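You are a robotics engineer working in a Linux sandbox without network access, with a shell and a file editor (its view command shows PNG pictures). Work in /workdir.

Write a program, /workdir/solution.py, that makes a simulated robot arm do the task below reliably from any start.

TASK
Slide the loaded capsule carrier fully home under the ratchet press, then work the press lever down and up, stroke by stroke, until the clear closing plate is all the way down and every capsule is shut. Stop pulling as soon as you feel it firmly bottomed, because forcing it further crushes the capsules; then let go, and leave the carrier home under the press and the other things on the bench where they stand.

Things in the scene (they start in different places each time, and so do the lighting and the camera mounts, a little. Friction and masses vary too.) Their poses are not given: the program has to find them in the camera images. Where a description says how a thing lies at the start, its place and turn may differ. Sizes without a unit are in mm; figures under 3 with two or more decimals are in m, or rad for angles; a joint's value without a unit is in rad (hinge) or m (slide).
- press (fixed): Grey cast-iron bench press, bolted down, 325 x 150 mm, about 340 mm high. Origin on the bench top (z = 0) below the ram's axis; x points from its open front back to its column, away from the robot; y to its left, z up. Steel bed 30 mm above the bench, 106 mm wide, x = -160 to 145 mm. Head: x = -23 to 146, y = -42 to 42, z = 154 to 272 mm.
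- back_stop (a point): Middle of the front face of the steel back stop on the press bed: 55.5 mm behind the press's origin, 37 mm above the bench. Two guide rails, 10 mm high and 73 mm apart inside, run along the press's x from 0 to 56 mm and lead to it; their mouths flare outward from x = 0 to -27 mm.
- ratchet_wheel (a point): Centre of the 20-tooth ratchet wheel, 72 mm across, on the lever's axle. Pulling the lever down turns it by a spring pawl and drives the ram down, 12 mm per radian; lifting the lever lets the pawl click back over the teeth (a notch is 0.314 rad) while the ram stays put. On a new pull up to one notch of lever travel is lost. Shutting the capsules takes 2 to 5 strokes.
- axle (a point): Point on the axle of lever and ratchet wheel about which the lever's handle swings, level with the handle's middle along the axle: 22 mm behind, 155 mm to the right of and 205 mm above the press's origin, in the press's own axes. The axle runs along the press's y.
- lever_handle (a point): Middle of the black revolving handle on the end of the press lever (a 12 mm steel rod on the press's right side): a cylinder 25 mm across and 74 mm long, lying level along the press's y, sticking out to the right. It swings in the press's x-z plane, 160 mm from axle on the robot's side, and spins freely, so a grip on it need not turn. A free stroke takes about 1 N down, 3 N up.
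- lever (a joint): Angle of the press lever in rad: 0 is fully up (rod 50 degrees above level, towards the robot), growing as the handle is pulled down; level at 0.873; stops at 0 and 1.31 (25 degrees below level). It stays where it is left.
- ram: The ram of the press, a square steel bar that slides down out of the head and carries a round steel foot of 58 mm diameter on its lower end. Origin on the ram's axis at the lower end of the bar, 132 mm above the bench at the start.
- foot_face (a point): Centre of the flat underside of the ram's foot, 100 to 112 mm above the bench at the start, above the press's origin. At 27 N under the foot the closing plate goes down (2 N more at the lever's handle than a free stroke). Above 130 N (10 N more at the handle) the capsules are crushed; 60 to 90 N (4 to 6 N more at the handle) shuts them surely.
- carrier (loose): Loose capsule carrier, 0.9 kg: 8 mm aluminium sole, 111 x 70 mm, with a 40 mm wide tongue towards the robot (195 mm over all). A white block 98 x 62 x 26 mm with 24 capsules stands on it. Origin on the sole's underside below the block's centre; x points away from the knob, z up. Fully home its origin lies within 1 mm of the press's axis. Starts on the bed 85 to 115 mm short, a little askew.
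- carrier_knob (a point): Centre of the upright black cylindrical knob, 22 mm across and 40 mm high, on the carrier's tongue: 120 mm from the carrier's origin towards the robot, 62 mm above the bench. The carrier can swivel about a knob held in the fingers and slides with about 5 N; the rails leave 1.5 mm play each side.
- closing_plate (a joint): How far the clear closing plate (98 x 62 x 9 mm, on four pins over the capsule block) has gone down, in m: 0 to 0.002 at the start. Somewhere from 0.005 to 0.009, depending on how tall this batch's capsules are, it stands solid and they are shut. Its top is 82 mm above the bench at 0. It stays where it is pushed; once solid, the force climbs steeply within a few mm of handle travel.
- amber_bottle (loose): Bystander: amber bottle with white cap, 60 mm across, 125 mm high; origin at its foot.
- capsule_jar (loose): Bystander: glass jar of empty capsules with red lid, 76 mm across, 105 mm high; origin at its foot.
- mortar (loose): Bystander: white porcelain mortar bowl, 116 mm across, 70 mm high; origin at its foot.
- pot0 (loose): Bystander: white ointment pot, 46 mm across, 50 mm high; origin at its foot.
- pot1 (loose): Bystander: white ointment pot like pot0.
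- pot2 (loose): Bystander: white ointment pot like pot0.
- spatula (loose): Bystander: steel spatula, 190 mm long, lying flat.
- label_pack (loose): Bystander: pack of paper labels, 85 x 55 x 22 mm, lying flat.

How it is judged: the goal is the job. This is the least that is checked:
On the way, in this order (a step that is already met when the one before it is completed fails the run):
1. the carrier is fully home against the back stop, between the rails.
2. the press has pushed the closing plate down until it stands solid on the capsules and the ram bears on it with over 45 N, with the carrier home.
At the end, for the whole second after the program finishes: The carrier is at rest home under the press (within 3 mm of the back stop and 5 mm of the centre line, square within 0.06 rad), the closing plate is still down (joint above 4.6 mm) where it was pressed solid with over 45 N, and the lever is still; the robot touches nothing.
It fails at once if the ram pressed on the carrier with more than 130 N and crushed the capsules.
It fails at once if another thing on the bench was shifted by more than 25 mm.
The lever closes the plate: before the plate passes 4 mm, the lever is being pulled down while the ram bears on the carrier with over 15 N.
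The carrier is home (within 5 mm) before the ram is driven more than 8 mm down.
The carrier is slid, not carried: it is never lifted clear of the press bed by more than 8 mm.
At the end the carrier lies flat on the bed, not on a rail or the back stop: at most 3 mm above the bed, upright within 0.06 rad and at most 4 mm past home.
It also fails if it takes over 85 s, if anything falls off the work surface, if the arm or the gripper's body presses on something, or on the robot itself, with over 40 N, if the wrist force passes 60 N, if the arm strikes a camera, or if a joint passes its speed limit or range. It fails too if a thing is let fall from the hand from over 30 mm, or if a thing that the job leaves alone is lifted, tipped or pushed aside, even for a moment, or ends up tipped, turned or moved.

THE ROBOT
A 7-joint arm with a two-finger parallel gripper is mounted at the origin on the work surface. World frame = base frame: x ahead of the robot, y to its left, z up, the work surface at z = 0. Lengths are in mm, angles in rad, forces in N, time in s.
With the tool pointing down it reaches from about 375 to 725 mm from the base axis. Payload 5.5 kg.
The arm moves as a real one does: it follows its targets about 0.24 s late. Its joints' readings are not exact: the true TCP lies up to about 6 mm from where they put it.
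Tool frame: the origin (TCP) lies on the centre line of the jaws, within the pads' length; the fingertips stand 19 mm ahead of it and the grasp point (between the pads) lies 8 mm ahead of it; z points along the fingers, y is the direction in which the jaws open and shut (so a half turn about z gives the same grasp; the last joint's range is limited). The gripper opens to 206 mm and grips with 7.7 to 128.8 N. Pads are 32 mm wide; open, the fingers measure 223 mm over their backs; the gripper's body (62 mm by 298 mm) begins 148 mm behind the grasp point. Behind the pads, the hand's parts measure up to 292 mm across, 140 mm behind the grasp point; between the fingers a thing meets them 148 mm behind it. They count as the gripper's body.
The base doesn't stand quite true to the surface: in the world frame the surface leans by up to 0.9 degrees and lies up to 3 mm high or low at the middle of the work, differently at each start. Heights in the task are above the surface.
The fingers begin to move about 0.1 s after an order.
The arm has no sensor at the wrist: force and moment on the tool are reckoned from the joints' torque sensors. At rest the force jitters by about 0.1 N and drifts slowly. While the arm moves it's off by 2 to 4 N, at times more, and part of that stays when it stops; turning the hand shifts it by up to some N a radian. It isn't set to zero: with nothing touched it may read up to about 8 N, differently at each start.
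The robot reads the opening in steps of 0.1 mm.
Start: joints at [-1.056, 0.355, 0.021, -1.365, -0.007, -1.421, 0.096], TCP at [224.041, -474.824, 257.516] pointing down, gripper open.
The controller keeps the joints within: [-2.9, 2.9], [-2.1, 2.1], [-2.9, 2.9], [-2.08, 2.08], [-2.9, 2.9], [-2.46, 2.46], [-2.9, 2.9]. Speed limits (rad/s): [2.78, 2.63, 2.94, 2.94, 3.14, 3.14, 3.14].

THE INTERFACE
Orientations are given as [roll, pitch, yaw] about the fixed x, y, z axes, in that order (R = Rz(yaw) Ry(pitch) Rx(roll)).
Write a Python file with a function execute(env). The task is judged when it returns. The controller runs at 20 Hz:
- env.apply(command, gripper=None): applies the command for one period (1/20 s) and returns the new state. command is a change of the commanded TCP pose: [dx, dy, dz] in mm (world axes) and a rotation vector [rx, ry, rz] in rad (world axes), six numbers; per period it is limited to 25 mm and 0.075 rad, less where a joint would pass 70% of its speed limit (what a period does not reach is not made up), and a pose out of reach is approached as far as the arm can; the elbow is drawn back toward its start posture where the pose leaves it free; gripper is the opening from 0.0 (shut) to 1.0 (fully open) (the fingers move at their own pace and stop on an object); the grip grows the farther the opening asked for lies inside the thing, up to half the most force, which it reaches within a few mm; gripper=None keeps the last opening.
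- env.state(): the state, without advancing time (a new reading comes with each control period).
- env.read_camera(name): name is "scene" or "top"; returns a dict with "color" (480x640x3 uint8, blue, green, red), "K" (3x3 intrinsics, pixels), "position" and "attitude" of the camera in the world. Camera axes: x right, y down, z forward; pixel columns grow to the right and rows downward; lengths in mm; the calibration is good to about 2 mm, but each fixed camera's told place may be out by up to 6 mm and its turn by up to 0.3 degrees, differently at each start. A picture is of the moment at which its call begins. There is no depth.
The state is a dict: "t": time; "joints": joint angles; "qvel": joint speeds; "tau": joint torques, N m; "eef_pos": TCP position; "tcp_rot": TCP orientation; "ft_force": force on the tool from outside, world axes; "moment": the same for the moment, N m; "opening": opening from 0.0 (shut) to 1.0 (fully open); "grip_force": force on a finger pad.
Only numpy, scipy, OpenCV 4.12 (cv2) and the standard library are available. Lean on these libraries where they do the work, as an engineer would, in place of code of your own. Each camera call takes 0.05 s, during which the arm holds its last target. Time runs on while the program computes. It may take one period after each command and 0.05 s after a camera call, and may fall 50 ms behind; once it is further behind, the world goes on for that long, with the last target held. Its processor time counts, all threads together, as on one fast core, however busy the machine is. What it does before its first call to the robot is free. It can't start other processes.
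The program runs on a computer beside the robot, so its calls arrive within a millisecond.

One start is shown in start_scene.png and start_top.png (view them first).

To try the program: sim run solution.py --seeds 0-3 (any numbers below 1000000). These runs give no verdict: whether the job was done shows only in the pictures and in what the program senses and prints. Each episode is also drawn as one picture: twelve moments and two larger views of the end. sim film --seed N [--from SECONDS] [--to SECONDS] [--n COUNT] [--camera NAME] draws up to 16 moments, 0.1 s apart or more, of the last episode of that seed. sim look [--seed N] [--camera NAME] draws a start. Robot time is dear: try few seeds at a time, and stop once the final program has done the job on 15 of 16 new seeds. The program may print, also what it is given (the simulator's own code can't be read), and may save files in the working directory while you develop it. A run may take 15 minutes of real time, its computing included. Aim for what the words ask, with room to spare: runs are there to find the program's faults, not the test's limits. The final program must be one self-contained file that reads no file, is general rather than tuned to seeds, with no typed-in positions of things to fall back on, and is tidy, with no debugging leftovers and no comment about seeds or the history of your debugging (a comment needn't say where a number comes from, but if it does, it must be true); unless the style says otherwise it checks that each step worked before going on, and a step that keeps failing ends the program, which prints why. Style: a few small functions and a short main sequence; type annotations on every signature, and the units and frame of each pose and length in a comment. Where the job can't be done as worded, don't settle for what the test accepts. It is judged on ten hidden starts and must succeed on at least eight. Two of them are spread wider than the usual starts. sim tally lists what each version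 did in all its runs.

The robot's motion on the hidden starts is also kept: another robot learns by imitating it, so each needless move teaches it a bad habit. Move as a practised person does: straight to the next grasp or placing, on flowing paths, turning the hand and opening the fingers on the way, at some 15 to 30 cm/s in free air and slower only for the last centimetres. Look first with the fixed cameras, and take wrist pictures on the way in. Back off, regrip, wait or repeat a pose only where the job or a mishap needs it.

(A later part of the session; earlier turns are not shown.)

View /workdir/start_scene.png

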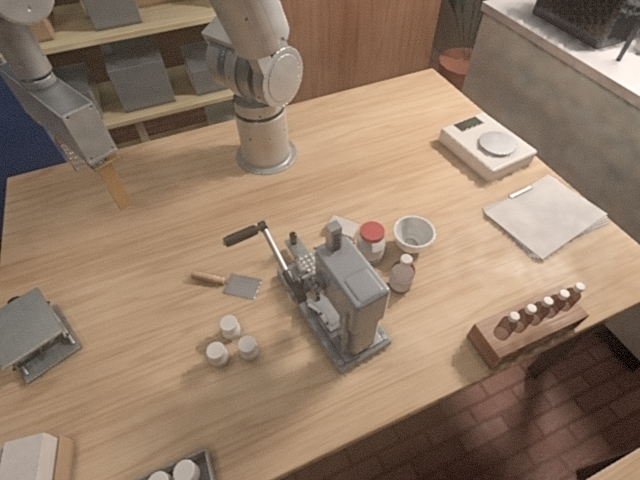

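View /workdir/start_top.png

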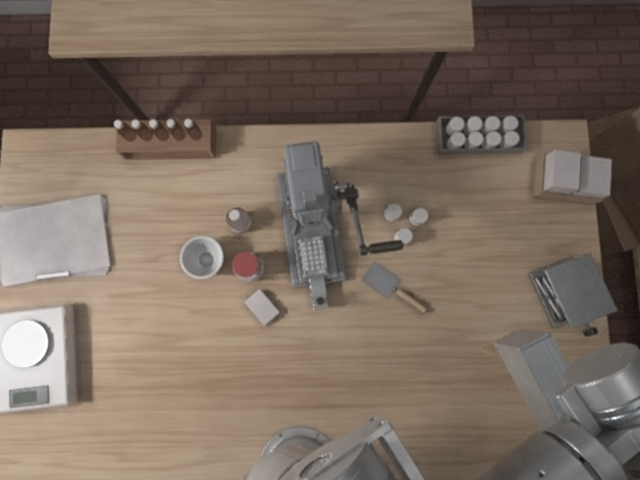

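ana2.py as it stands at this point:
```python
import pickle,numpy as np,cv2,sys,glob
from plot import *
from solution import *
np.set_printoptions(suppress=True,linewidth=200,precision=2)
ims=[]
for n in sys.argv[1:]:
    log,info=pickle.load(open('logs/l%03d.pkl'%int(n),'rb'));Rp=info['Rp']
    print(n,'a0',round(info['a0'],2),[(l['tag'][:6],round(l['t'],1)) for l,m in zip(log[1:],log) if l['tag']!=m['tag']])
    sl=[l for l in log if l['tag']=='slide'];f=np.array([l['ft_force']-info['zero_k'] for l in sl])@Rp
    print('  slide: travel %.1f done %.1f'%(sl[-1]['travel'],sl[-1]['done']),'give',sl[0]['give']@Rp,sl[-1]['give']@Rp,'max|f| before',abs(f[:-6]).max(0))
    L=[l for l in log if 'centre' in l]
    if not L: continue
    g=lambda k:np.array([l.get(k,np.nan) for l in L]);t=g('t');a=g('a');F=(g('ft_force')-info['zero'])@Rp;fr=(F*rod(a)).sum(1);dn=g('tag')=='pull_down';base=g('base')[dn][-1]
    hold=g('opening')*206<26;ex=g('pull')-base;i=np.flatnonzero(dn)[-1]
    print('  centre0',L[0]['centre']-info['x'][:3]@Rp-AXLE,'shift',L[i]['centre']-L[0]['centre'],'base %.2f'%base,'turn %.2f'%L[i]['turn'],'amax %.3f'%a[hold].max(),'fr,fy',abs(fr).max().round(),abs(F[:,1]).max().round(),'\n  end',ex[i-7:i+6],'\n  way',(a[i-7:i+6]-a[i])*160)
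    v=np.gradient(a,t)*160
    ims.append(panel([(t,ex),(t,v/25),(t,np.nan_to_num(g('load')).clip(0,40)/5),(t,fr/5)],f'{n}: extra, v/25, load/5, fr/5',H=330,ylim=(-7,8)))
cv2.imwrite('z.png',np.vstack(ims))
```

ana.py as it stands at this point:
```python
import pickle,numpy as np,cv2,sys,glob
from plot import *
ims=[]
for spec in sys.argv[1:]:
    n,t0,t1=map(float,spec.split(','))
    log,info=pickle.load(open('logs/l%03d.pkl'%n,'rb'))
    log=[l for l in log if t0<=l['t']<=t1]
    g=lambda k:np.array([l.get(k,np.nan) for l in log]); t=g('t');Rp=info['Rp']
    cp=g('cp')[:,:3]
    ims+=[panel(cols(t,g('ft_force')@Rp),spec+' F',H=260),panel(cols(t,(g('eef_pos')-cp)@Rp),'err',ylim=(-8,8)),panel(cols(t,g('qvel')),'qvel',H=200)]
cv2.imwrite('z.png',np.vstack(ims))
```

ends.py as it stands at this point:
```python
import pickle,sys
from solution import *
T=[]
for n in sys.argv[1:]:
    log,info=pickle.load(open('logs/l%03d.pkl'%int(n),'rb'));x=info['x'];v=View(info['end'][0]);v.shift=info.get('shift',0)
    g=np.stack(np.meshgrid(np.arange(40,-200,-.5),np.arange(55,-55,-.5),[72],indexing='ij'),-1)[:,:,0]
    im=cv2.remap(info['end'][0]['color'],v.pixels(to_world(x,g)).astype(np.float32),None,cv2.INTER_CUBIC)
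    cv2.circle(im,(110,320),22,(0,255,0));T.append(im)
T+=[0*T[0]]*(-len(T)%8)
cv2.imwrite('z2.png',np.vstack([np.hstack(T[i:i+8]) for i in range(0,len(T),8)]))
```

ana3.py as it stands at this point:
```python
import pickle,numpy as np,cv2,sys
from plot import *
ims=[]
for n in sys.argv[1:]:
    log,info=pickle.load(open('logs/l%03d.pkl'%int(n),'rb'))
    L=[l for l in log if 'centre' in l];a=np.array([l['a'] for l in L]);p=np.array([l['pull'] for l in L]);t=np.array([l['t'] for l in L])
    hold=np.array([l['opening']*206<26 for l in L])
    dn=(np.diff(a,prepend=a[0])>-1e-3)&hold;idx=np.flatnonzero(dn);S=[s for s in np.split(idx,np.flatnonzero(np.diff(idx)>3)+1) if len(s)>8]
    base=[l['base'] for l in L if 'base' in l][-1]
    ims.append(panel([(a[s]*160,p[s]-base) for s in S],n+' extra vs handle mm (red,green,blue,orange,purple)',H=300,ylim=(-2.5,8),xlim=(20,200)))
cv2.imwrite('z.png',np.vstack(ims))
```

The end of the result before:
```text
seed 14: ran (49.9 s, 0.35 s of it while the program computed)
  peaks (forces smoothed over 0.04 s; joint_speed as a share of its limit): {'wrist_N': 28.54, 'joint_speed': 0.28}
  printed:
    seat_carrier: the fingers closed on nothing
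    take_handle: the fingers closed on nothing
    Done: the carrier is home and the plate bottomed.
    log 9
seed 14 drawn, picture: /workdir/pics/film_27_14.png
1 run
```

```bash
cd /workdir; python3 ana2.py 9; sed -n 1,62p solution.py; sed -n '/- moving/,$p' solution.py; awk 'length>112' solution.py; wc -l solution.py; python3 clear.py | awk '{print}' | head -30
```

View /workdir/pics/film_27_14.png

```text
9 a0 0.15 [('grip', 2.7), ('withdr', 3.9), ('', 5.6), ('seat_c', 8.4), ('grip', 10.8), ('slide', 12.2), ('seat_c', 14.2), ('take_h', 14.4), ('grip', 17.1), ('withdr', 18.3), ('', 19.1), ('take_h', 21.8), ('grip', 24.5), ('pull_d', 26.0), ('shut_c', 27.9), ('pull_d', 29.4), ('shut_c', 32.5), ('pull_d', 34.1), ('shut_c', 40.8), ('pull_d', 42.4), ('withdr', 47.5), ('', 48.2)]
  slide: travel 98.0 done 96.4 give [-2.84 -3.4  -0.02] [-2.84 -3.6   1.17] max|f| before [5.   1.88 9.45]
  centre0 [-2.87 -0.28 -2.47] shift [-2.73  0.   -2.9 ] base 0.99 turn 3.10 amax 1.229 fr,fy 21.0 29.0 
  end [ 1.67  2.52  3.09  3.36  4.03  4.46  4.61  5.13  4.99  4.81 -0.6  -0.72 -0.79] 
  way [-2.22 -1.7  -1.17 -0.72 -0.38 -0.2  -0.08  0.    0.12  0.16  0.24  0.3   0.35]
"""Slide the capsule carrier home under the ratchet press and work the lever until it bottoms.

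Units: mm, rad, N, s. "World" is the robot's base frame; "press frame" has its origin on the bench
under the ram, x towards the column and z up. A pose is [x, y, z (mm), roll, pitch, yaw (rad)] in the
world frame; a hand pose is the TCP's, and points straight down at roll = pi, pitch = 0.
"""
from dataclasses import dataclass
from typing import Any, Callable

import cv2
import numpy as np
from scipy.interpolate import BSpline
from scipy.ndimage import map_coordinates
from scipy.optimize import least_squares
from scipy.spatial.transform import Rotation

Array = np.ndarray

# Robot (mm)
DT = 0.05                          # s, control period
FULL_OPENING = 206.0
GRASP_AHEAD = 8.0                  # grasp point ahead of the TCP
WRIST_BEHIND = 450.0               # wrist behind the TCP
SHOULDER = np.array([0, 0, 333.0])  # world
MIN_REACH = 437.0                  # shoulder to wrist; any closer and the elbow nears its limit
JAW_CLEARANCE = 36.0               # extra opening when the fingers pass a thing

# Press and carrier (mm, press frame); the boxes are the outlines as the cameras see them
BASE_BOX = np.array([[-170, -74, 0], [149, 74, 18.0]])
HEAD_BOX = np.array([[-23, -38.5, 154], [140.5, 38.5, 271]])
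AXLE = np.array([22, -155, 205.0])
LEVER_LENGTH, HANDLE_WIDTH = 160.0, 25.0
KNOB_WIDTH, KNOB_GRASP_Z, KNOB_HOME_X = 22.0, 68.0, -120.0

# Hand at the knob (rad): turned and leant back so that its body fits between lever and head
KNOB_YAW, KNOB_TILT = -0.72, 0.18
# Hand at the handle (rad): leant back about the handle's axis to keep the raised lever in easy reach
HANDLE_LEAN = 0.2

# Lever and ratchet wheel (rad)
LEVEL = 0.873
STROKE_END = 1.21                  # short of the lever's own stop, which would feel like bottoming
STROKE_GAIN = 3 * 0.314            # three notches a stroke
PAWL_MARGIN = 0.11                 # extra lift for the pawl to drop in
OVERRUN = 0.035                    # aimed past a stroke's end, as joint friction holds the hand back
SURELY_FREE = 1.45                 # wheel turn within which the foot cannot reach the plate
MAX_STROKES = 7

# Handle speeds (mm/s)
LIFTING, FREE, SEEKING, CLOSING, EASING = 150.0, 130.0, 40.0, 11.0, 3.0

# Pull at the handle (N): its level above a free stroke's, and its rise over the last millimetres
EASE_LEVEL, EASE_RISE = 2.2, 0.9     # the plate may be turning solid
SOLID_LEVEL, SOLID_RISE = 4.3, 3.15  # it is solid: some 80 N under the foot once the hand has stopped
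MOST_LEVEL = 7.0                     # stop whatever the rise
LOAD_HINT, LOAD_LIKELY, LOAD_CERTAIN = 1.5, 6.0, 22.0  # N mm of evidence that the plate is moving

TRIES = 3


class Setback(Exception):
    """A step did not work."""
# ---------------------------------------------------------------- moving

def moved(pose: Array, shift: Any) -> Array:
    """The hand pose shifted by a world vector (mm)."""
    return pose + np.r_[shift, 0, 0, 0]


def ahead(pose: Array, distance: float) -> Array:
    """The hand pose shifted along the fingers (mm)."""
    return moved(pose, distance * axes(pose)[:, 2])


def ramp(speed: float, limit: float, distance: float, braking: float = 350.0) -> float:
    """Next speed (mm/s): rising gently to a limit, and able to stop in a distance (mm; braking mm/s^2)."""
    return min(speed + 600 * DT, limit, np.sqrt(2 * braking * max(distance, 0)) + 1)


def beyond(force: Array, band: float) -> Array:
    """The part of a force that lies outside a dead band (N)."""
    return force - np.clip(force, -band, band)


class Arm:
    """Keeps the commanded hand pose (world) and the latest state."""

    def __init__(self, env: Any) -> None:
        self.env = env
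        self.state = env.state()
        self.pose = np.r_[self.state["eef_pos"], self.state["tcp_rot"]]
        self.pose[3] %= 2 * np.pi
        self.start = self.pose

    @property
    def opening(self) -> float:  # mm
        return self.state["opening"] * FULL_OPENING

    def step(self, pose: Array, opening: float | None = None) -> None:
        """Command a hand pose, and an opening (mm), for one period."""
        turn = Rotation.from_matrix(axes(pose) @ axes(self.pose).T).as_rotvec()
        gripper = None if opening is None else opening / FULL_OPENING
        self.state = self.env.apply(np.r_[pose[:3] - self.pose[:3], turn], gripper)
        self.pose = pose

    def hold(self, periods: int, opening: float | None = None) -> None:
        for _ in range(periods):
            self.step(self.pose, opening)

    def sweep(self, poses: list[Array], opening: float) -> None:
        """One flowing move to the last hand pose, rounding the others; stops if it meets anything."""
        controls = np.array([self.pose, *poses])
        degree = min(3, len(poses))
        knots = np.r_[[0] * degree, np.linspace(0, 1, len(controls) - degree + 1), [1] * degree]
        path = BSpline(knots, controls, degree)(np.linspace(0, 1, 200))
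        legs = np.diff(path, axis=0) * [1, 1, 1, 220, 220, 220]  # mm, a radian counting as 220
        way = np.r_[0, np.linalg.norm(legs, axis=1).cumsum()]
        done = speed = 0.0
        while done < way[-1]:
            speed = ramp(speed, 270, way[-1] - done)
            done += speed * DT
            self.step(np.array([np.interp(done, way, column) for column in path.T]), opening)
            if done > 15 and np.linalg.norm(self.state["ft_force"]) > 30:
                self.step(np.r_[self.state["eef_pos"], self.pose[3:]])
                raise Setback("the hand met something on its way")


def grip(arm: Arm, width: float, squeeze: float) -> Array:
    """Close on a thing (width, squeeze in mm) without shoving it: the hand centres itself on the
    first finger's touch. Returns the force reading with nothing touched (N, world)."""
    opening = width + 24
    arm.hold(5, opening)
    free = [arm.state]
    while arm.state["grip_force"] < 0.1 and opening > width - 6:
        free.append(arm.state)
        opening -= 1.6
        arm.step(arm.pose, opening)
    if arm.state["grip_force"] < 0.1:
        raise Setback("the fingers closed on nothing")
    if np.linalg.norm(arm.state["eef_pos"] - arm.pose[:3]) > 8:
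        raise Setback("the hand did not reach its grasp")

    opening, touch = arm.opening, [arm.state]
    if opening > width + 3:
        for _ in range(2):
            arm.step(arm.pose, opening)
            touch.append(arm.state)
        # A light touch shows its side better in the moment than in the force.
        twist = sum(s["moment"] - free[-1]["moment"] for s in touch)
        across, jaws, _ = axes(arm.pose).T
        gap = max(arm.opening - width, 0)
        centred = moved(arm.pose, -np.sign(twist @ across) * jaws * gap / 2)
        for pose in np.linspace(arm.pose, centred, 4)[1:]:
            arm.step(pose)
        for opening in np.linspace(opening, width, 5)[1:]:
            arm.step(arm.pose, opening)
    arm.hold(4, width - squeeze)
    if abs(arm.opening - width) > 4 or arm.state["grip_force"] < 5:
        raise Setback(f"the grip is not on a thing {width:.0f} mm wide")
    return np.mean([s["ft_force"] for s in free[-5:]], axis=0)


# ---------------------------------------------------------------- the carrier

def knob_pose(press: Array, knob: Array, skew: float, tilt: float) -> Array:
    """Hand pose that holds the knob (mm, press frame) of a carrier with that heading (rad)."""
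    return ahead(np.r_[to_world(press, knob), np.pi, -tilt, press[5] + KNOB_YAW + skew], -GRASP_AHEAD)


def slide(arm: Arm, scene: Scene, zero: Array) -> None:
    """Square the held carrier and push it to the back stop, yielding to rails and bed."""
    first_tilt, frame = -arm.pose[4], axes(scene.press)
    give = arm.pose[:3] - knob_pose(scene.press, scene.knob, scene.skew, first_tilt)[:3]  # mm, world
    travel = max(KNOB_HOME_X - scene.knob[0], 1.0)  # mm
    done = speed = 0.0
    while done < travel + 15:
        force = (arm.state["ft_force"] - zero) @ frame  # N, press frame
        if done > travel - 7 and force[0] < -12:
            return
        if force[0] < -25:
            arm.sweep([moved(arm.pose, -25 * frame[:, 0])], KNOB_WIDTH - 1)
            raise Setback("the carrier jammed short of home")
        give += frame @ (beyond(force, 2) * [0, 0.5, 0.3]) * DT
        speed = max(ramp(speed, 90 if force[0] > -12 else 0, travel - 7 - done, 110), 9)
        done += speed * DT
        askew = max(1 - done / 40, 0)
        knob = scene.knob * [1, askew, 1] + [done, 0, 0]
        tilt = np.interp(done, [0, travel], [first_tilt, KNOB_TILT])
        arm.step(moved(knob_pose(scene.press, knob, scene.skew * askew, tilt), give))
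    raise Setback("the back stop was not felt")


def seat_carrier(arm: Arm, scene: Scene) -> None:
    """Take the knob, slide the carrier home and let go."""
    for tilt in np.arange(KNOB_TILT, -0.09, -0.01):  # as much lean as the elbow allows
        grasp = knob_pose(scene.press, scene.knob, scene.skew, tilt)
        if np.linalg.norm(ahead(grasp, -WRIST_BEHIND)[:3] - SHOULDER) > MIN_REACH:
            break
    past_lever = moved(grasp, axes(scene.press) @ [-40, -150, 190])  # mm, along the press's axes
    arm.sweep([past_lever, ahead(grasp, -160), grasp], KNOB_WIDTH + JAW_CLEARANCE)
    slide(arm, scene, grip(arm, KNOB_WIDTH, squeeze=1))  # lightly, so that the rails can steer it
    arm.hold(4, KNOB_WIDTH + JAW_CLEARANCE)


# ---------------------------------------------------------------- the lever

class Lever:
    """The held lever. Its circle is refined from the hand's own path, by a Kalman filter on the centre."""

    def __init__(self, arm: Arm, scene: Scene, zero: Array) -> None:
        self.arm, self.zero, self.frame = arm, zero, axes(scene.press)
        self.centre = arm.state["eef_pos"] @ self.frame - LEVER_LENGTH * rod(scene.lever)  # mm, press axes
        down = rod(scene.lever + np.pi / 2)
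        self.doubt = 25 * np.outer(down, down) + np.diag([0.5, 0, 0.5])  # mm^2
        self.give = np.zeros(2)  # mm yielded along the rod and along the handle
        self.speed = 0.0         # mm/s
        self.parked = 0          # periods for which the command has stood at its goal

    def angle_of(self, position: Array) -> float:
        """Lever angle (rad) with the TCP at a position (mm, world)."""
        x, _, z = position @ self.frame - self.centre
        return LEVEL - np.arctan2(z, -x)

    @property
    def angle(self) -> float:  # rad
        return self.angle_of(self.arm.state["eef_pos"])

    @property
    def force(self) -> Array:  # N, on the hand, press axes
        return (self.arm.state["ft_force"] - self.zero) @ self.frame

    @property
    def pull(self) -> float:  # N, with which the hand drives the handle down its circle
        return -self.force @ rod(self.angle + np.pi / 2)

    def swing(self, goal: float, limit: float) -> bool:
        """One period towards a lever angle (rad) at up to a speed (mm/s); False once it gets no further."""
        offset, out = self.arm.state["eef_pos"] @ self.frame - self.centre, rod(self.angle)
        gain = self.doubt @ out / (out @ self.doubt @ out + 0.4)
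        self.centre += gain * (offset @ out - LEVER_LENGTH)
        self.doubt += np.diag([1e-3, 0, 1e-3]) - np.outer(gain, out @ self.doubt)
        self.give += 0.25 * beyond(np.array([self.force @ out, self.force[1]]), 2) * DT

        angle = self.angle_of(self.arm.pose[:3])
        left = (goal - angle) * LEVER_LENGTH  # mm
        brake = 0.1 * max(self.speed - limit, 0)  # mm taken back, so that the lagging hand slows at once
        self.speed = ramp(self.speed, limit, abs(left))
        angle += (np.clip(left, -self.speed * DT, self.speed * DT) - brake) / LEVER_LENGTH
        radius = LEVER_LENGTH + self.give[0] + 0.007 * self.speed ** 2 / LEVER_LENGTH  # the lag cuts curves
        position = self.frame @ (self.centre + radius * rod(angle) + [0, self.give[1], 0])
        self.arm.step(np.r_[position, self.arm.pose[3:]])
        if self.arm.state["grip_force"] < 5:
            raise Setback("the handle slipped out of the fingers")
        if np.linalg.norm(self.force) > 40:
            raise Setback("the lever binds")
        self.parked = self.parked + 1 if abs(left) < 0.5 else 0
        return self.parked < 8


class Feel:
    """Reads the pull on the down strokes. The reading wanders by a newton or so over centimetres,
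    so it is judged both by its level above a free stroke's and by its rise over the last millimetres."""

    def __init__(self) -> None:
        self.free: list[float] = []  # N, readings from before the foot can touch the plate
        self.turn = 0.0              # rad, the most that the wheel can have turned
        self.load = 0.0              # N mm, running evidence (CUSUM) that the plate is being pushed
        self.pushed = 0.0            # mm of handle travel for which it has been
        self.new_stroke()

    def new_stroke(self) -> None:
        self.ways, self.extras = [-np.inf], [0.0]  # mm of handle travel past the pawl's bite; N above free

    def rise(self, span: float) -> float:
        """The latest pull over that of one to two spans (mm) earlier, in N."""
        earlier = self.ways[-1] - span * np.linspace(1, 2, 5)
        return self.extras[-1] - np.interp(earlier, self.ways[1:], self.extras[1:]).mean()

    def note(self, way: float, pull: float) -> None:
        """Take in the pull (N) at a handle travel past the pawl's bite (mm)."""
        if way <= self.ways[-1]:
            return
        gained = max(way, 0) - max(self.ways[-1], 0)
        self.turn += gained / LEVER_LENGTH
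        if self.turn < SURELY_FREE:
            self.free.append(pull)
        self.ways.append(way)
        self.extras.append(pull - np.median(self.free))
        if self.turn > SURELY_FREE and gained and self.load < LOAD_CERTAIN:
            by_level = self.load + (self.extras[-1] - 0.8) * gained
            by_step = 25 * (self.rise(2.5) - 0.85)
            self.load = max(by_level, by_step, 0)
        self.pushed = self.pushed + gained if self.load > LOAD_HINT else 0.0

    @property
    def pace(self) -> float:
        """Handle speed (mm/s) from which the hand can still stop short of crushing."""
        if self.load and self.extras[-1] > EASE_LEVEL and self.rise(1.2) > EASE_RISE:
            return EASING
        unloaded = np.interp(SURELY_FREE - self.turn, [-0.1, 0.15], [SEEKING, FREE])
        return np.interp(self.load, [LOAD_HINT, LOAD_LIKELY], [unloaded, CLOSING])

    @property
    def bottomed(self) -> bool:
        """A steep climb after a stretch of pushing the plate, or any pull that must not grow."""
        solid = self.pushed > 10 and self.extras[-1] > SOLID_LEVEL and self.rise(2.8) > SOLID_RISE
        return solid or self.extras[-1] > MOST_LEVEL


def pull_down(lever: Lever, feel: Feel, bite: float) -> bool:
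    """One down stroke, in which the pawl bites at a lever angle (rad). Returns whether it bottomed."""
    feel.new_stroke()
    top, moving = lever.angle, True
    while moving and lever.angle < STROKE_END and not feel.bottomed:
        moving = lever.swing(STROKE_END + OVERRUN, feel.pace)
        top = min(top, lever.angle)
        if lever.angle > top + 0.03:  # past the friction's reversal
            feel.note((lever.angle - bite) * LEVER_LENGTH, lever.pull)
    return feel.bottomed


def lift(lever: Lever) -> float:
    """One up stroke. Returns the lever angle (rad) at which the pawl will bite."""
    bite, moving = lever.angle - STROKE_GAIN, True
    while moving and lever.angle > bite - PAWL_MARGIN:
        moving = lever.swing(bite - PAWL_MARGIN - OVERRUN, LIFTING)
        bite = max(bite, lever.angle - STROKE_GAIN)
    return bite


def take_handle(arm: Arm, scene: Scene) -> Lever:
    """Rise clear of the press, pass over the lever and come down on its handle."""
    handle = to_world(scene.press, AXLE + LEVER_LENGTH * rod(scene.lever))  # mm, world
    grasp = np.r_[handle, np.pi + HANDLE_LEAN, 0, scene.press[5] - np.pi / 2]  # hand poses, world
    clear = ahead(arm.pose, -170)
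    over = np.r_[clear[:2], max(handle[2] + 85, 340), (clear[3:] + grasp[3:]) / 2]
    arm.sweep([clear, over, ahead(grasp, -90), ahead(grasp, -45), grasp], HANDLE_WIDTH + JAW_CLEARANCE)
    return Lever(arm, scene, grip(arm, HANDLE_WIDTH, squeeze=4))


def shut_capsules(lever: Lever) -> None:
    """Work the lever until the plate is felt to stand solid."""
    feel, bite = Feel(), lever.angle
    for _ in range(MAX_STROKES):
        if pull_down(lever, feel, bite):
            if feel.turn < SURELY_FREE + 0.25:
                raise Setback("the ram was stopped too early for the plate to be down")
            return
        bite = lift(lever)
    raise Setback("the plate never stood solid")


# ---------------------------------------------------------------- main sequence

def withdraw(arm: Arm, rise: float) -> None:
    """Stop pushing, open the fingers and draw them back (mm)."""
    eased = arm.state["eef_pos"] + [0, 0, 2]  # mm, world: a little above the hand, to halt it at once
    arm.step(np.r_[eased, arm.pose[3:]], HANDLE_WIDTH + JAW_CLEARANCE)
    arm.hold(2)
    arm.sweep([ahead(arm.pose, -rise)], HANDLE_WIDTH + JAW_CLEARANCE)


def attempt(arm: Arm, step: Callable[[Arm, Scene], Any], scene: Scene | None) -> tuple[Any, Scene]:
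    """Do a step, looking first if need be; after a setback clear the cameras' view and look again."""
    for _ in range(TRIES):
        try:
            scene = scene or survey(arm.env)
            return step(arm, scene), scene
        except Setback as why:
            print(f"{step.__name__}: {why}")
            if scene:
                withdraw(arm, max(420 - arm.pose[2], 20))
                arm.sweep([moved(arm.start, [0, 0, 150]), arm.start], HANDLE_WIDTH + JAW_CLEARANCE)
                arm.hold(6)
            scene = None
    raise Setback(f"{step.__name__} failed {TRIES} times")


def execute(env: Any) -> None:
    arm = Arm(env)
    try:
        _, scene = attempt(arm, seat_carrier, None)
        lever, _ = attempt(arm, take_handle, scene)
        try:
            shut_capsules(lever)
        finally:
            withdraw(arm, 60)
            arm.hold(6)
        print("Done: the carrier is home and the plate bottomed.")
    except Setback as why:
        print(f"Stopped: {why}")
555 solution.py
('slide', 'handle', 'body') (50, 0.79)
('slide', 'handle', 'fing') (93, 0.78)
('slide', 'head', 'body') (37, 0.01)
('slide', 'head', 'fing') (58, 0.53)
('slide', 'lever', 'body') (35, 0.79)
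('slide', 'lever', 'fing') (70, 0.78)
('slide', 'reach') (np.float64(437.72144163077076), np.float64(613.0838257656019))
('slide', 'step') [4.80819095 0.01124313]
('tohandle', 'handle', 'body') (50, 0.78)
('tohandle', 'handle', 'fing') (29, 0.43)
('tohandle', 'head', 'body') (37, 0.01)
('tohandle', 'head', 'fing') (56, 0.03)
('tohandle', 'lever', 'body') (35, 0.76)
('tohandle', 'lever', 'fing') (33, 0.43)
('tohandle', 'reach') (np.float64(470.72857145845904), np.float64(784.6726019591061))
('tohandle', 'step') [13.45907756  0.04622708]
('toknob', 'handle', 'body') (51, 0.02)
('toknob', 'handle', 'fing') (47, 0.79)
('toknob', 'head', 'body') (79, 0.16)
('toknob', 'head', 'fing') (135, 0.41)
('toknob', 'lever', 'body') (49, 0.02)
('toknob', 'lever', 'fing') (46, 0.79)
('toknob', 'reach') (np.float64(437.00683497903714), np.float64(644.8192500362035))
('toknob', 'step') [13.49089587  0.03410758]
```

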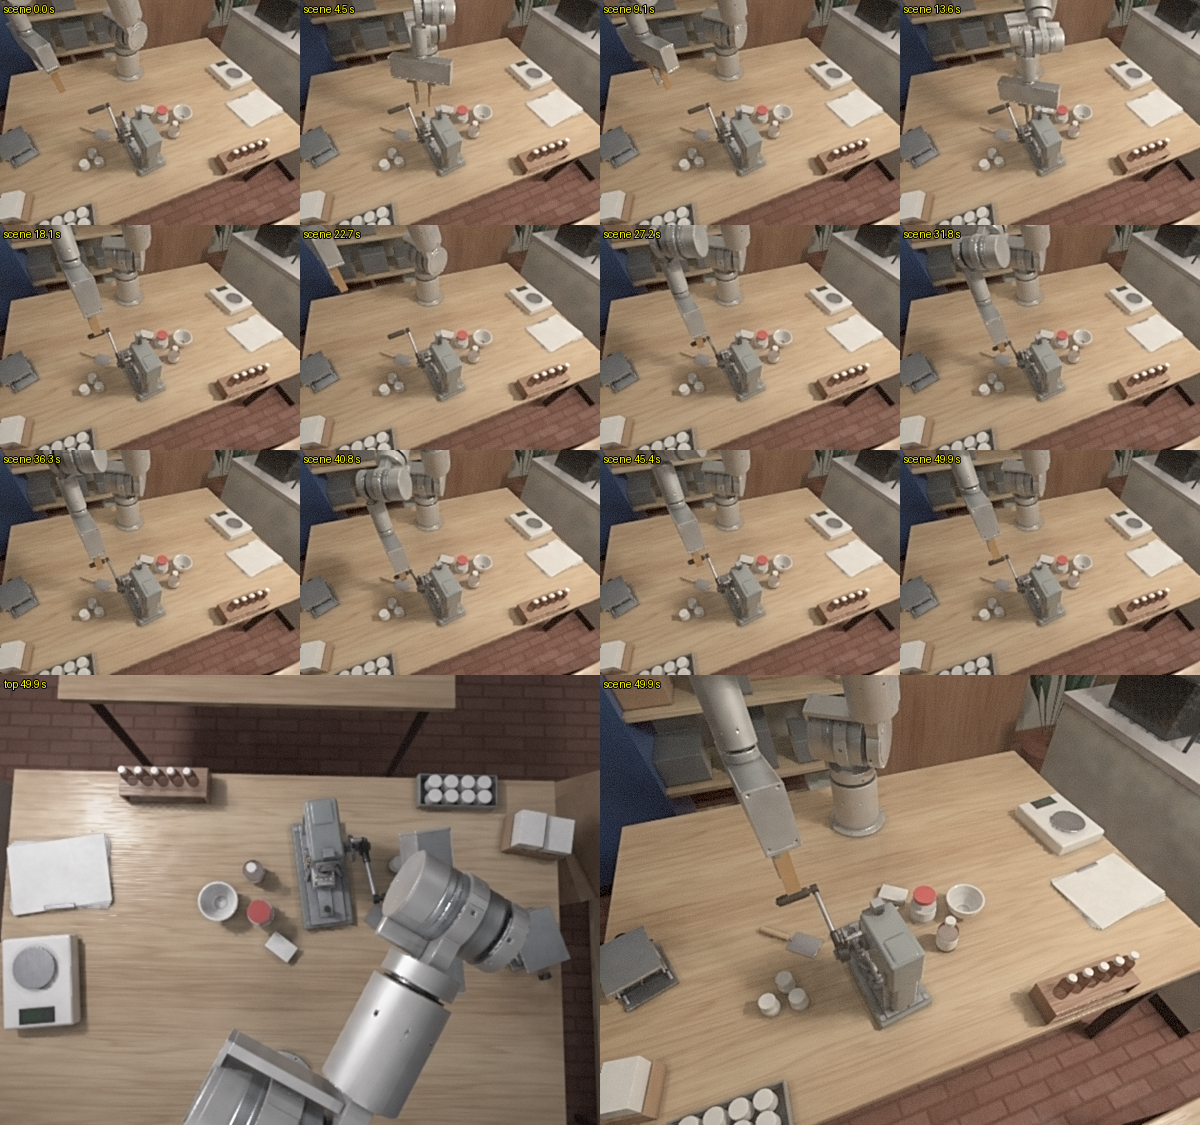

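```bash
cd /workdir; python3 ana.py 9,24,49 7,10,32
```

View /workdir/z.png

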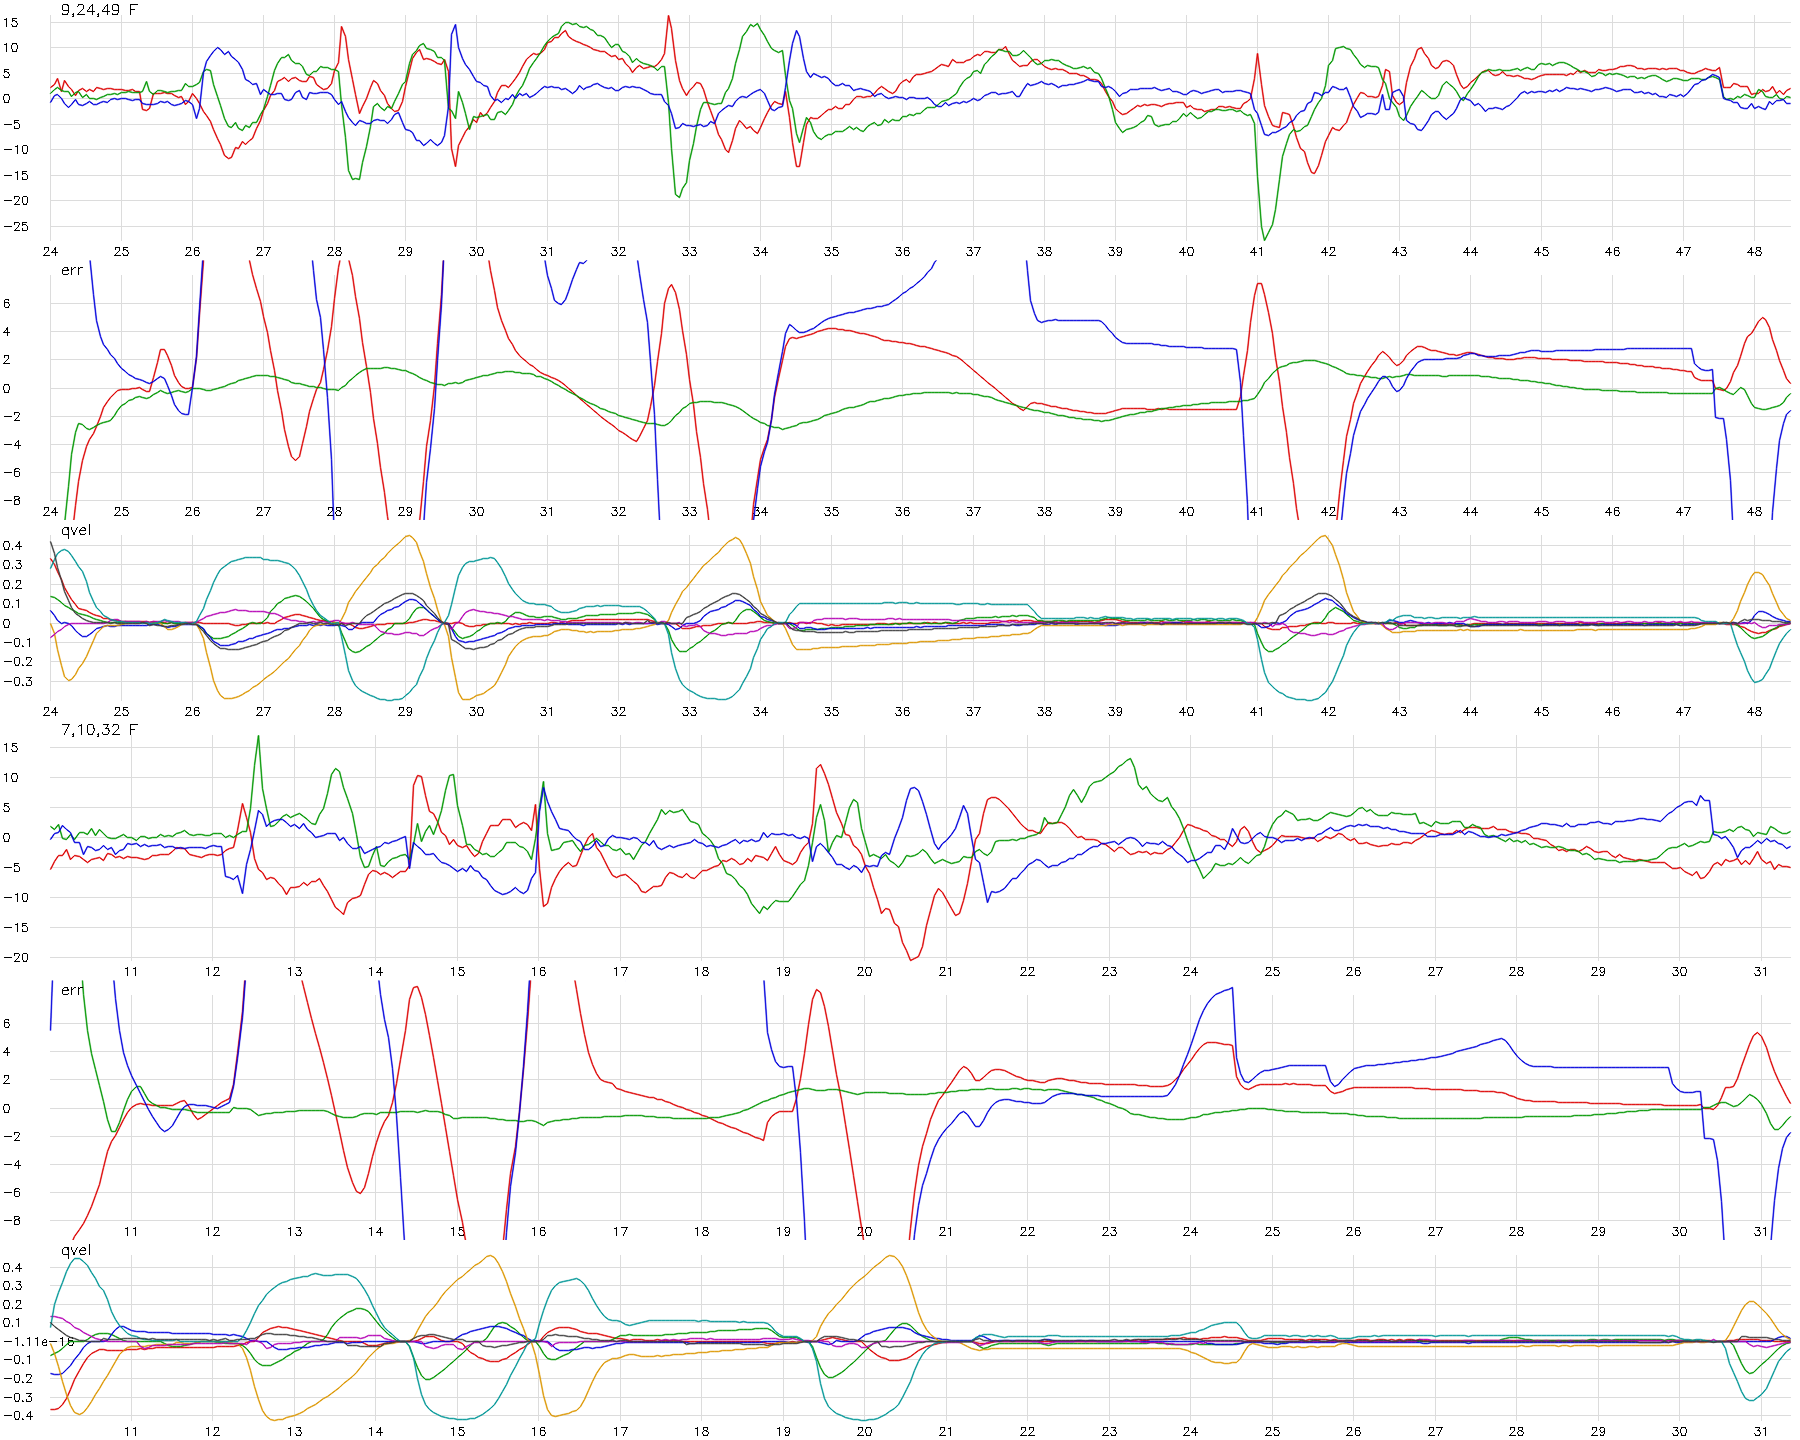

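```bash
cd /workdir; python3 - <<'E'
s=open('solution.py').read()
def rep(a,b):
    global s
    assert a in s,a
    s=s.replace(a,b)
rep("self.give += 0.25 * beyond(np.array([self.force @ out, self.force[1]]), 2) * DT","self.give += beyond(np.array([self.force @ out, self.force[1]]), 2) * [0.3, 0.55] * DT")
rep("np.linalg.norm(self.force) > 40","np.linalg.norm(self.force) > 48")
rep("""    opening = width + 24
    arm.hold(5, opening)
""","""    opening = width + 27
    arm.hold(4, opening)
""")
rep("""            if scene:
                withdraw(arm, max(420 - arm.pose[2], 20))
""","""            if scene:
                withdraw(arm, max(420 - arm.pose[2], 20))  # mm, to above the whole press
""")
rep("""DT = 0.05                          # s, control period""","""DT = 0.05                           # s, control period""")
for k in ("GRASP_AHEAD = 8.0 ","WRIST_BEHIND = 450.0 ","MIN_REACH = 437.0 ","JAW_CLEARANCE = 36.0 "): rep(k,k+" ")
open('solution.py','w').write(s)
s=open('ana3.py').read()
rep("cv2.imwrite('z.png',np.vstack(ims))","cv2.imwrite('z3.png',np.vstack([np.hstack(ims[i:i+2]) for i in range(0,len(ims),2)]))")
rep("H=300,","H=300,W=950,")
open('ana3.py','w').write(s)
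E
cat solution.py wrap.txt > dev.py; sim run dev.py --seeds 100-107 | grep -v drawn; python3 ana3.py $(seq 10 17);  python3 ana2.py $(seq 10 17) | grep -v way; python3 ends.py $(seq 10 17)
```

View /workdir/z3.png

View /workdir/z2.png

```text
seed 100: ran (34.68 s, 0.12 s of it while the program computed)
  peaks (forces smoothed over 0.04 s; joint_speed as a share of its limit): {'wrist_N': 24.28, 'joint_speed': 0.28}
  printed:
    Done: the carrier is home and the plate bottomed.
    log 10
seed 101: ran (36.93 s, 0.12 s of it while the program computed)
  peaks (forces smoothed over 0.04 s; joint_speed as a share of its limit): {'wrist_N': 38.15, 'joint_speed': 0.23}
  printed:
    Done: the carrier is home and the plate bottomed.
    log 11
seed 102: ran (37.79 s, 0.14 s of it while the program computed)
  peaks (forces smoothed over 0.04 s; joint_speed as a share of its limit): {'wrist_N': 24.94, 'joint_speed': 0.3}
  printed:
    Done: the carrier is home and the plate bottomed.
    log 12
seed 103: ran (38.78 s, 0.12 s of it while the program computed)
  peaks (forces smoothed over 0.04 s; joint_speed as a share of its limit): {'wrist_N': 23.25, 'joint_speed': 0.27}
  printed:
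    Done: the carrier is home and the plate bottomed.
    log 13
seed 104: ran (36.35 s, 0.15 s of it while the program computed)
  peaks (forces smoothed over 0.04 s; joint_speed as a share of its limit): {'wrist_N': 26.86, 'joint_speed': 0.25}
  printed:
    Done: the carrier is home and the plate bottomed.
    log 16
seed 105: ran (30.34 s, 0.14 s of it while the program computed)
  peaks (forces smoothed over 0.04 s; joint_speed as a share of its limit): {'wrist_N': 23.89, 'joint_speed': 0.28}
  printed:
    Done: the carrier is home and the plate bottomed.
    log 15
seed 106: ran (27.32 s, 0.12 s of it while the program computed)
  peaks (forces smoothed over 0.04 s; joint_speed as a share of its limit): {'wrist_N': 28.39, 'joint_speed': 0.21}
  printed:
    Done: the carrier is home and the plate bottomed.
    log 14
seed 107: ran (32.9 s, 0.15 s of it while the program computed)
  peaks (forces smoothed over 0.04 s; joint_speed as a share of its limit): {'wrist_N': 25.19, 'joint_speed': 0.23}
  printed:
    Done: the carrier is home and the plate bottomed.
    log 17
8 run
10 a0 0.65 [('grip', 3.4), ('slide', 5.1), ('seat_c', 7.6), ('take_h', 7.8), ('grip', 10.2), ('pull_d', 11.9), ('shut_c', 13.1), ('pull_d', 14.7), ('shut_c', 16.5), ('pull_d', 18.1), ('shut_c', 25.8), ('pull_d', 27.4), ('withdr', 32.2), ('', 33.0)]
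  slide: travel 84.0 done 88.3 give [-0.22 -0.29 -0.  ] [-0.22 -0.34  0.52] max|f| before [2.96 3.43 5.4 ]
  centre0 [-1.05 -0.22 -0.38] shift [-0.49  0.   -1.83] base 0.47 turn 2.56 amax 1.231 fr,fy 21.0 15.0 
  end [ 4.77  4.39  4.92  5.31  5.71  5.61  5.78  6.05  5.6   5.19 -0.65 -0.86 -1.4 ] 
11 a0 0.34 [('grip', 3.1), ('slide', 4.5), ('seat_c', 7.0), ('take_h', 7.2), ('grip', 9.7), ('pull_d', 11.0), ('shut_c', 12.7), ('pull_d', 14.3), ('shut_c', 16.7), ('pull_d', 18.4), ('shut_c', 29.7), ('pull_d', 31.3), ('withdr', 34.5), ('', 35.3)]
  slide: travel 106.0 done 108.6 give [-3.38 -3.86  0.  ] [-3.38 -3.86  2.78] max|f| before [ 6.39  1.49 19.47]
  centre0 [-6.17 -0.34 -0.92] shift [-2.45  0.   -4.1 ] base 0.44 turn 2.77 amax 1.232 fr,fy 22.0 38.0 
  end [ 2.56  3.2   3.95  4.3   4.34  4.39  4.54  4.73  4.88  4.18 -0.04  0.07 -0.62] 
12 a0 0.47 [('grip', 3.4), ('slide', 4.9), ('seat_c', 7.4), ('take_h', 7.6), ('grip', 10.0), ('pull_d', 11.6), ('shut_c', 13.1), ('pull_d', 14.6), ('shut_c', 16.6), ('pull_d', 18.2), ('shut_c', 22.9), ('pull_d', 24.5), ('withdr', 35.3), ('', 36.1)]
  slide: travel 94.0 done 97.3 give [-2.22 -2.73  0.05] [-2.22 -3.07  1.66] max|f| before [3.61 3.69 6.32]
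  centre0 [-2.23 -0.37 -0.29] shift [-0.9   0.   -2.06] base 1.13 turn 3.33 amax 1.233 fr,fy 22.0 23.0 
  end [ 3.44  3.47  3.77  4.08  4.22  4.4   4.64  4.91  5.03  4.88 -0.89 -1.18 -1.43] 
13 a0 0.38 [('grip', 3.2), ('slide', 4.6), ('seat_c', 6.8), ('take_h', 7.0), ('grip', 9.5), ('pull_d', 11.2), ('shut_c', 12.8), ('pull_d', 14.4), ('shut_c', 16.6), ('pull_d', 18.2), ('shut_c', 27.1), ('pull_d', 28.7), ('withdr', 36.3), ('', 37.1)]
  slide: travel 89.0 done 90.6 give [-3.71 -4.59  0.01] [-3.71 -4.59  1.1 ] max|f| before [5.44 1.52 9.83]
  centre0 [-0.77 -0.37  0.07] shift [-2.9   0.   -5.43] base 1.38 turn 3.02 amax 1.225 fr,fy 17.0 23.0 
  end [ 3.57  4.11  4.28  4.14  4.33  4.5   4.61  4.78  5.2   5.24 -0.63 -0.83 -1.49] 
14 a0 0.41 [('grip', 3.1), ('slide', 4.8), ('seat_c', 6.7), ('take_h', 6.9), ('grip', 9.4), ('pull_d', 10.9), ('shut_c', 12.5), ('pull_d', 14.0), ('shut_c', 16.1), ('pull_d', 17.7), ('withdr', 24.9), ('', 25.7)]
  slide: travel 89.0 done 87.4 give [-0.25 -0.26 -0.  ] [-0.25 -0.17  2.39] max|f| before [4.44 2.49 9.92]
  centre0 [-3.88 -0.4  -0.54] shift [-3.03  0.   -5.87] base 1.18 turn 2.19 amax 1.231 fr,fy 21.0 28.0 
  end [ 1.61  2.49  3.07  3.44  3.86  4.29  4.32  4.69  4.99  4.92 -1.26 -1.22 -1.36] 
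15 a0 0.37 [('grip', 3.6), ('slide', 4.8), ('seat_c', 7.4), ('take_h', 7.6), ('grip', 10.1), ('pull_d', 11.6), ('shut_c', 13.2), ('pull_d', 14.8), ('shut_c', 17.2), ('pull_d', 19.0), ('withdr', 27.9), ('', 28.7)]
  slide: travel 103.0 done 106.3 give [-4.8  -5.79 -0.02] [-4.8  -5.83  1.  ] max|f| before [ 4.14  2.82 13.94]
  centre0 [-2.85 -0.36 -0.33] shift [-0.98  0.   -1.97] base 1.28 turn 2.69 amax 1.231 fr,fy 23.0 23.0 
  end [ 0.69  0.74  0.48  1.49  2.32  3.26  4.12  4.65  4.98  4.69 -0.19 -0.23 -0.37] 
16 a0 0.17 [('grip', 3.5), ('slide', 4.8), ('seat_c', 7.2), ('take_h', 7.5), ('grip', 10.1), ('pull_d', 11.4), ('shut_c', 13.2), ('pull_d', 14.8), ('shut_c', 17.7), ('pull_d', 19.4), ('shut_c', 28.1), ('pull_d', 29.8), ('withdr', 33.9), ('', 34.7)]
  slide: travel 104.0 done 105.9 give [0. 0. 0.] [-0.    0.05 -0.38] max|f| before [3.14 2.93 4.67]
  centre0 [ 0.24 -0.3   0.29] shift [ 0.    0.   -0.24] base 1.17 turn 3.01 amax 1.234 fr,fy 28.0 19.0 
  end [ 2.81  3.09  3.46  4.14  4.74  5.15  5.13  5.87  6.11  5.22 -0.68 -1.01 -0.86] 
17 a0 0.08 [('grip', 2.9), ('slide', 4.5), ('seat_c', 7.0), ('take_h', 7.2), ('grip', 9.8), ('pull_d', 11.3), ('shut_c', 13.2), ('pull_d', 14.8), ('shut_c', 19.8), ('pull_d', 21.4), ('withdr', 30.4), ('', 31.2)]
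  slide: travel 103.0 done 105.9 give [-1.31 -1.39 -0.  ] [-1.31 -1.39  0.17] max|f| before [5.12 1.35 6.56]
  centre0 [-3.48 -0.32 -0.29] shift [-3.02  0.   -3.05] base 1.62 turn 2.64 amax 1.231 fr,fy 21.0 25.0 
  end [ 1.53  1.99  2.75  3.56  4.13  4.44  4.75  5.14  5.28  5.18 -1.19 -1.25 -1.56]
```

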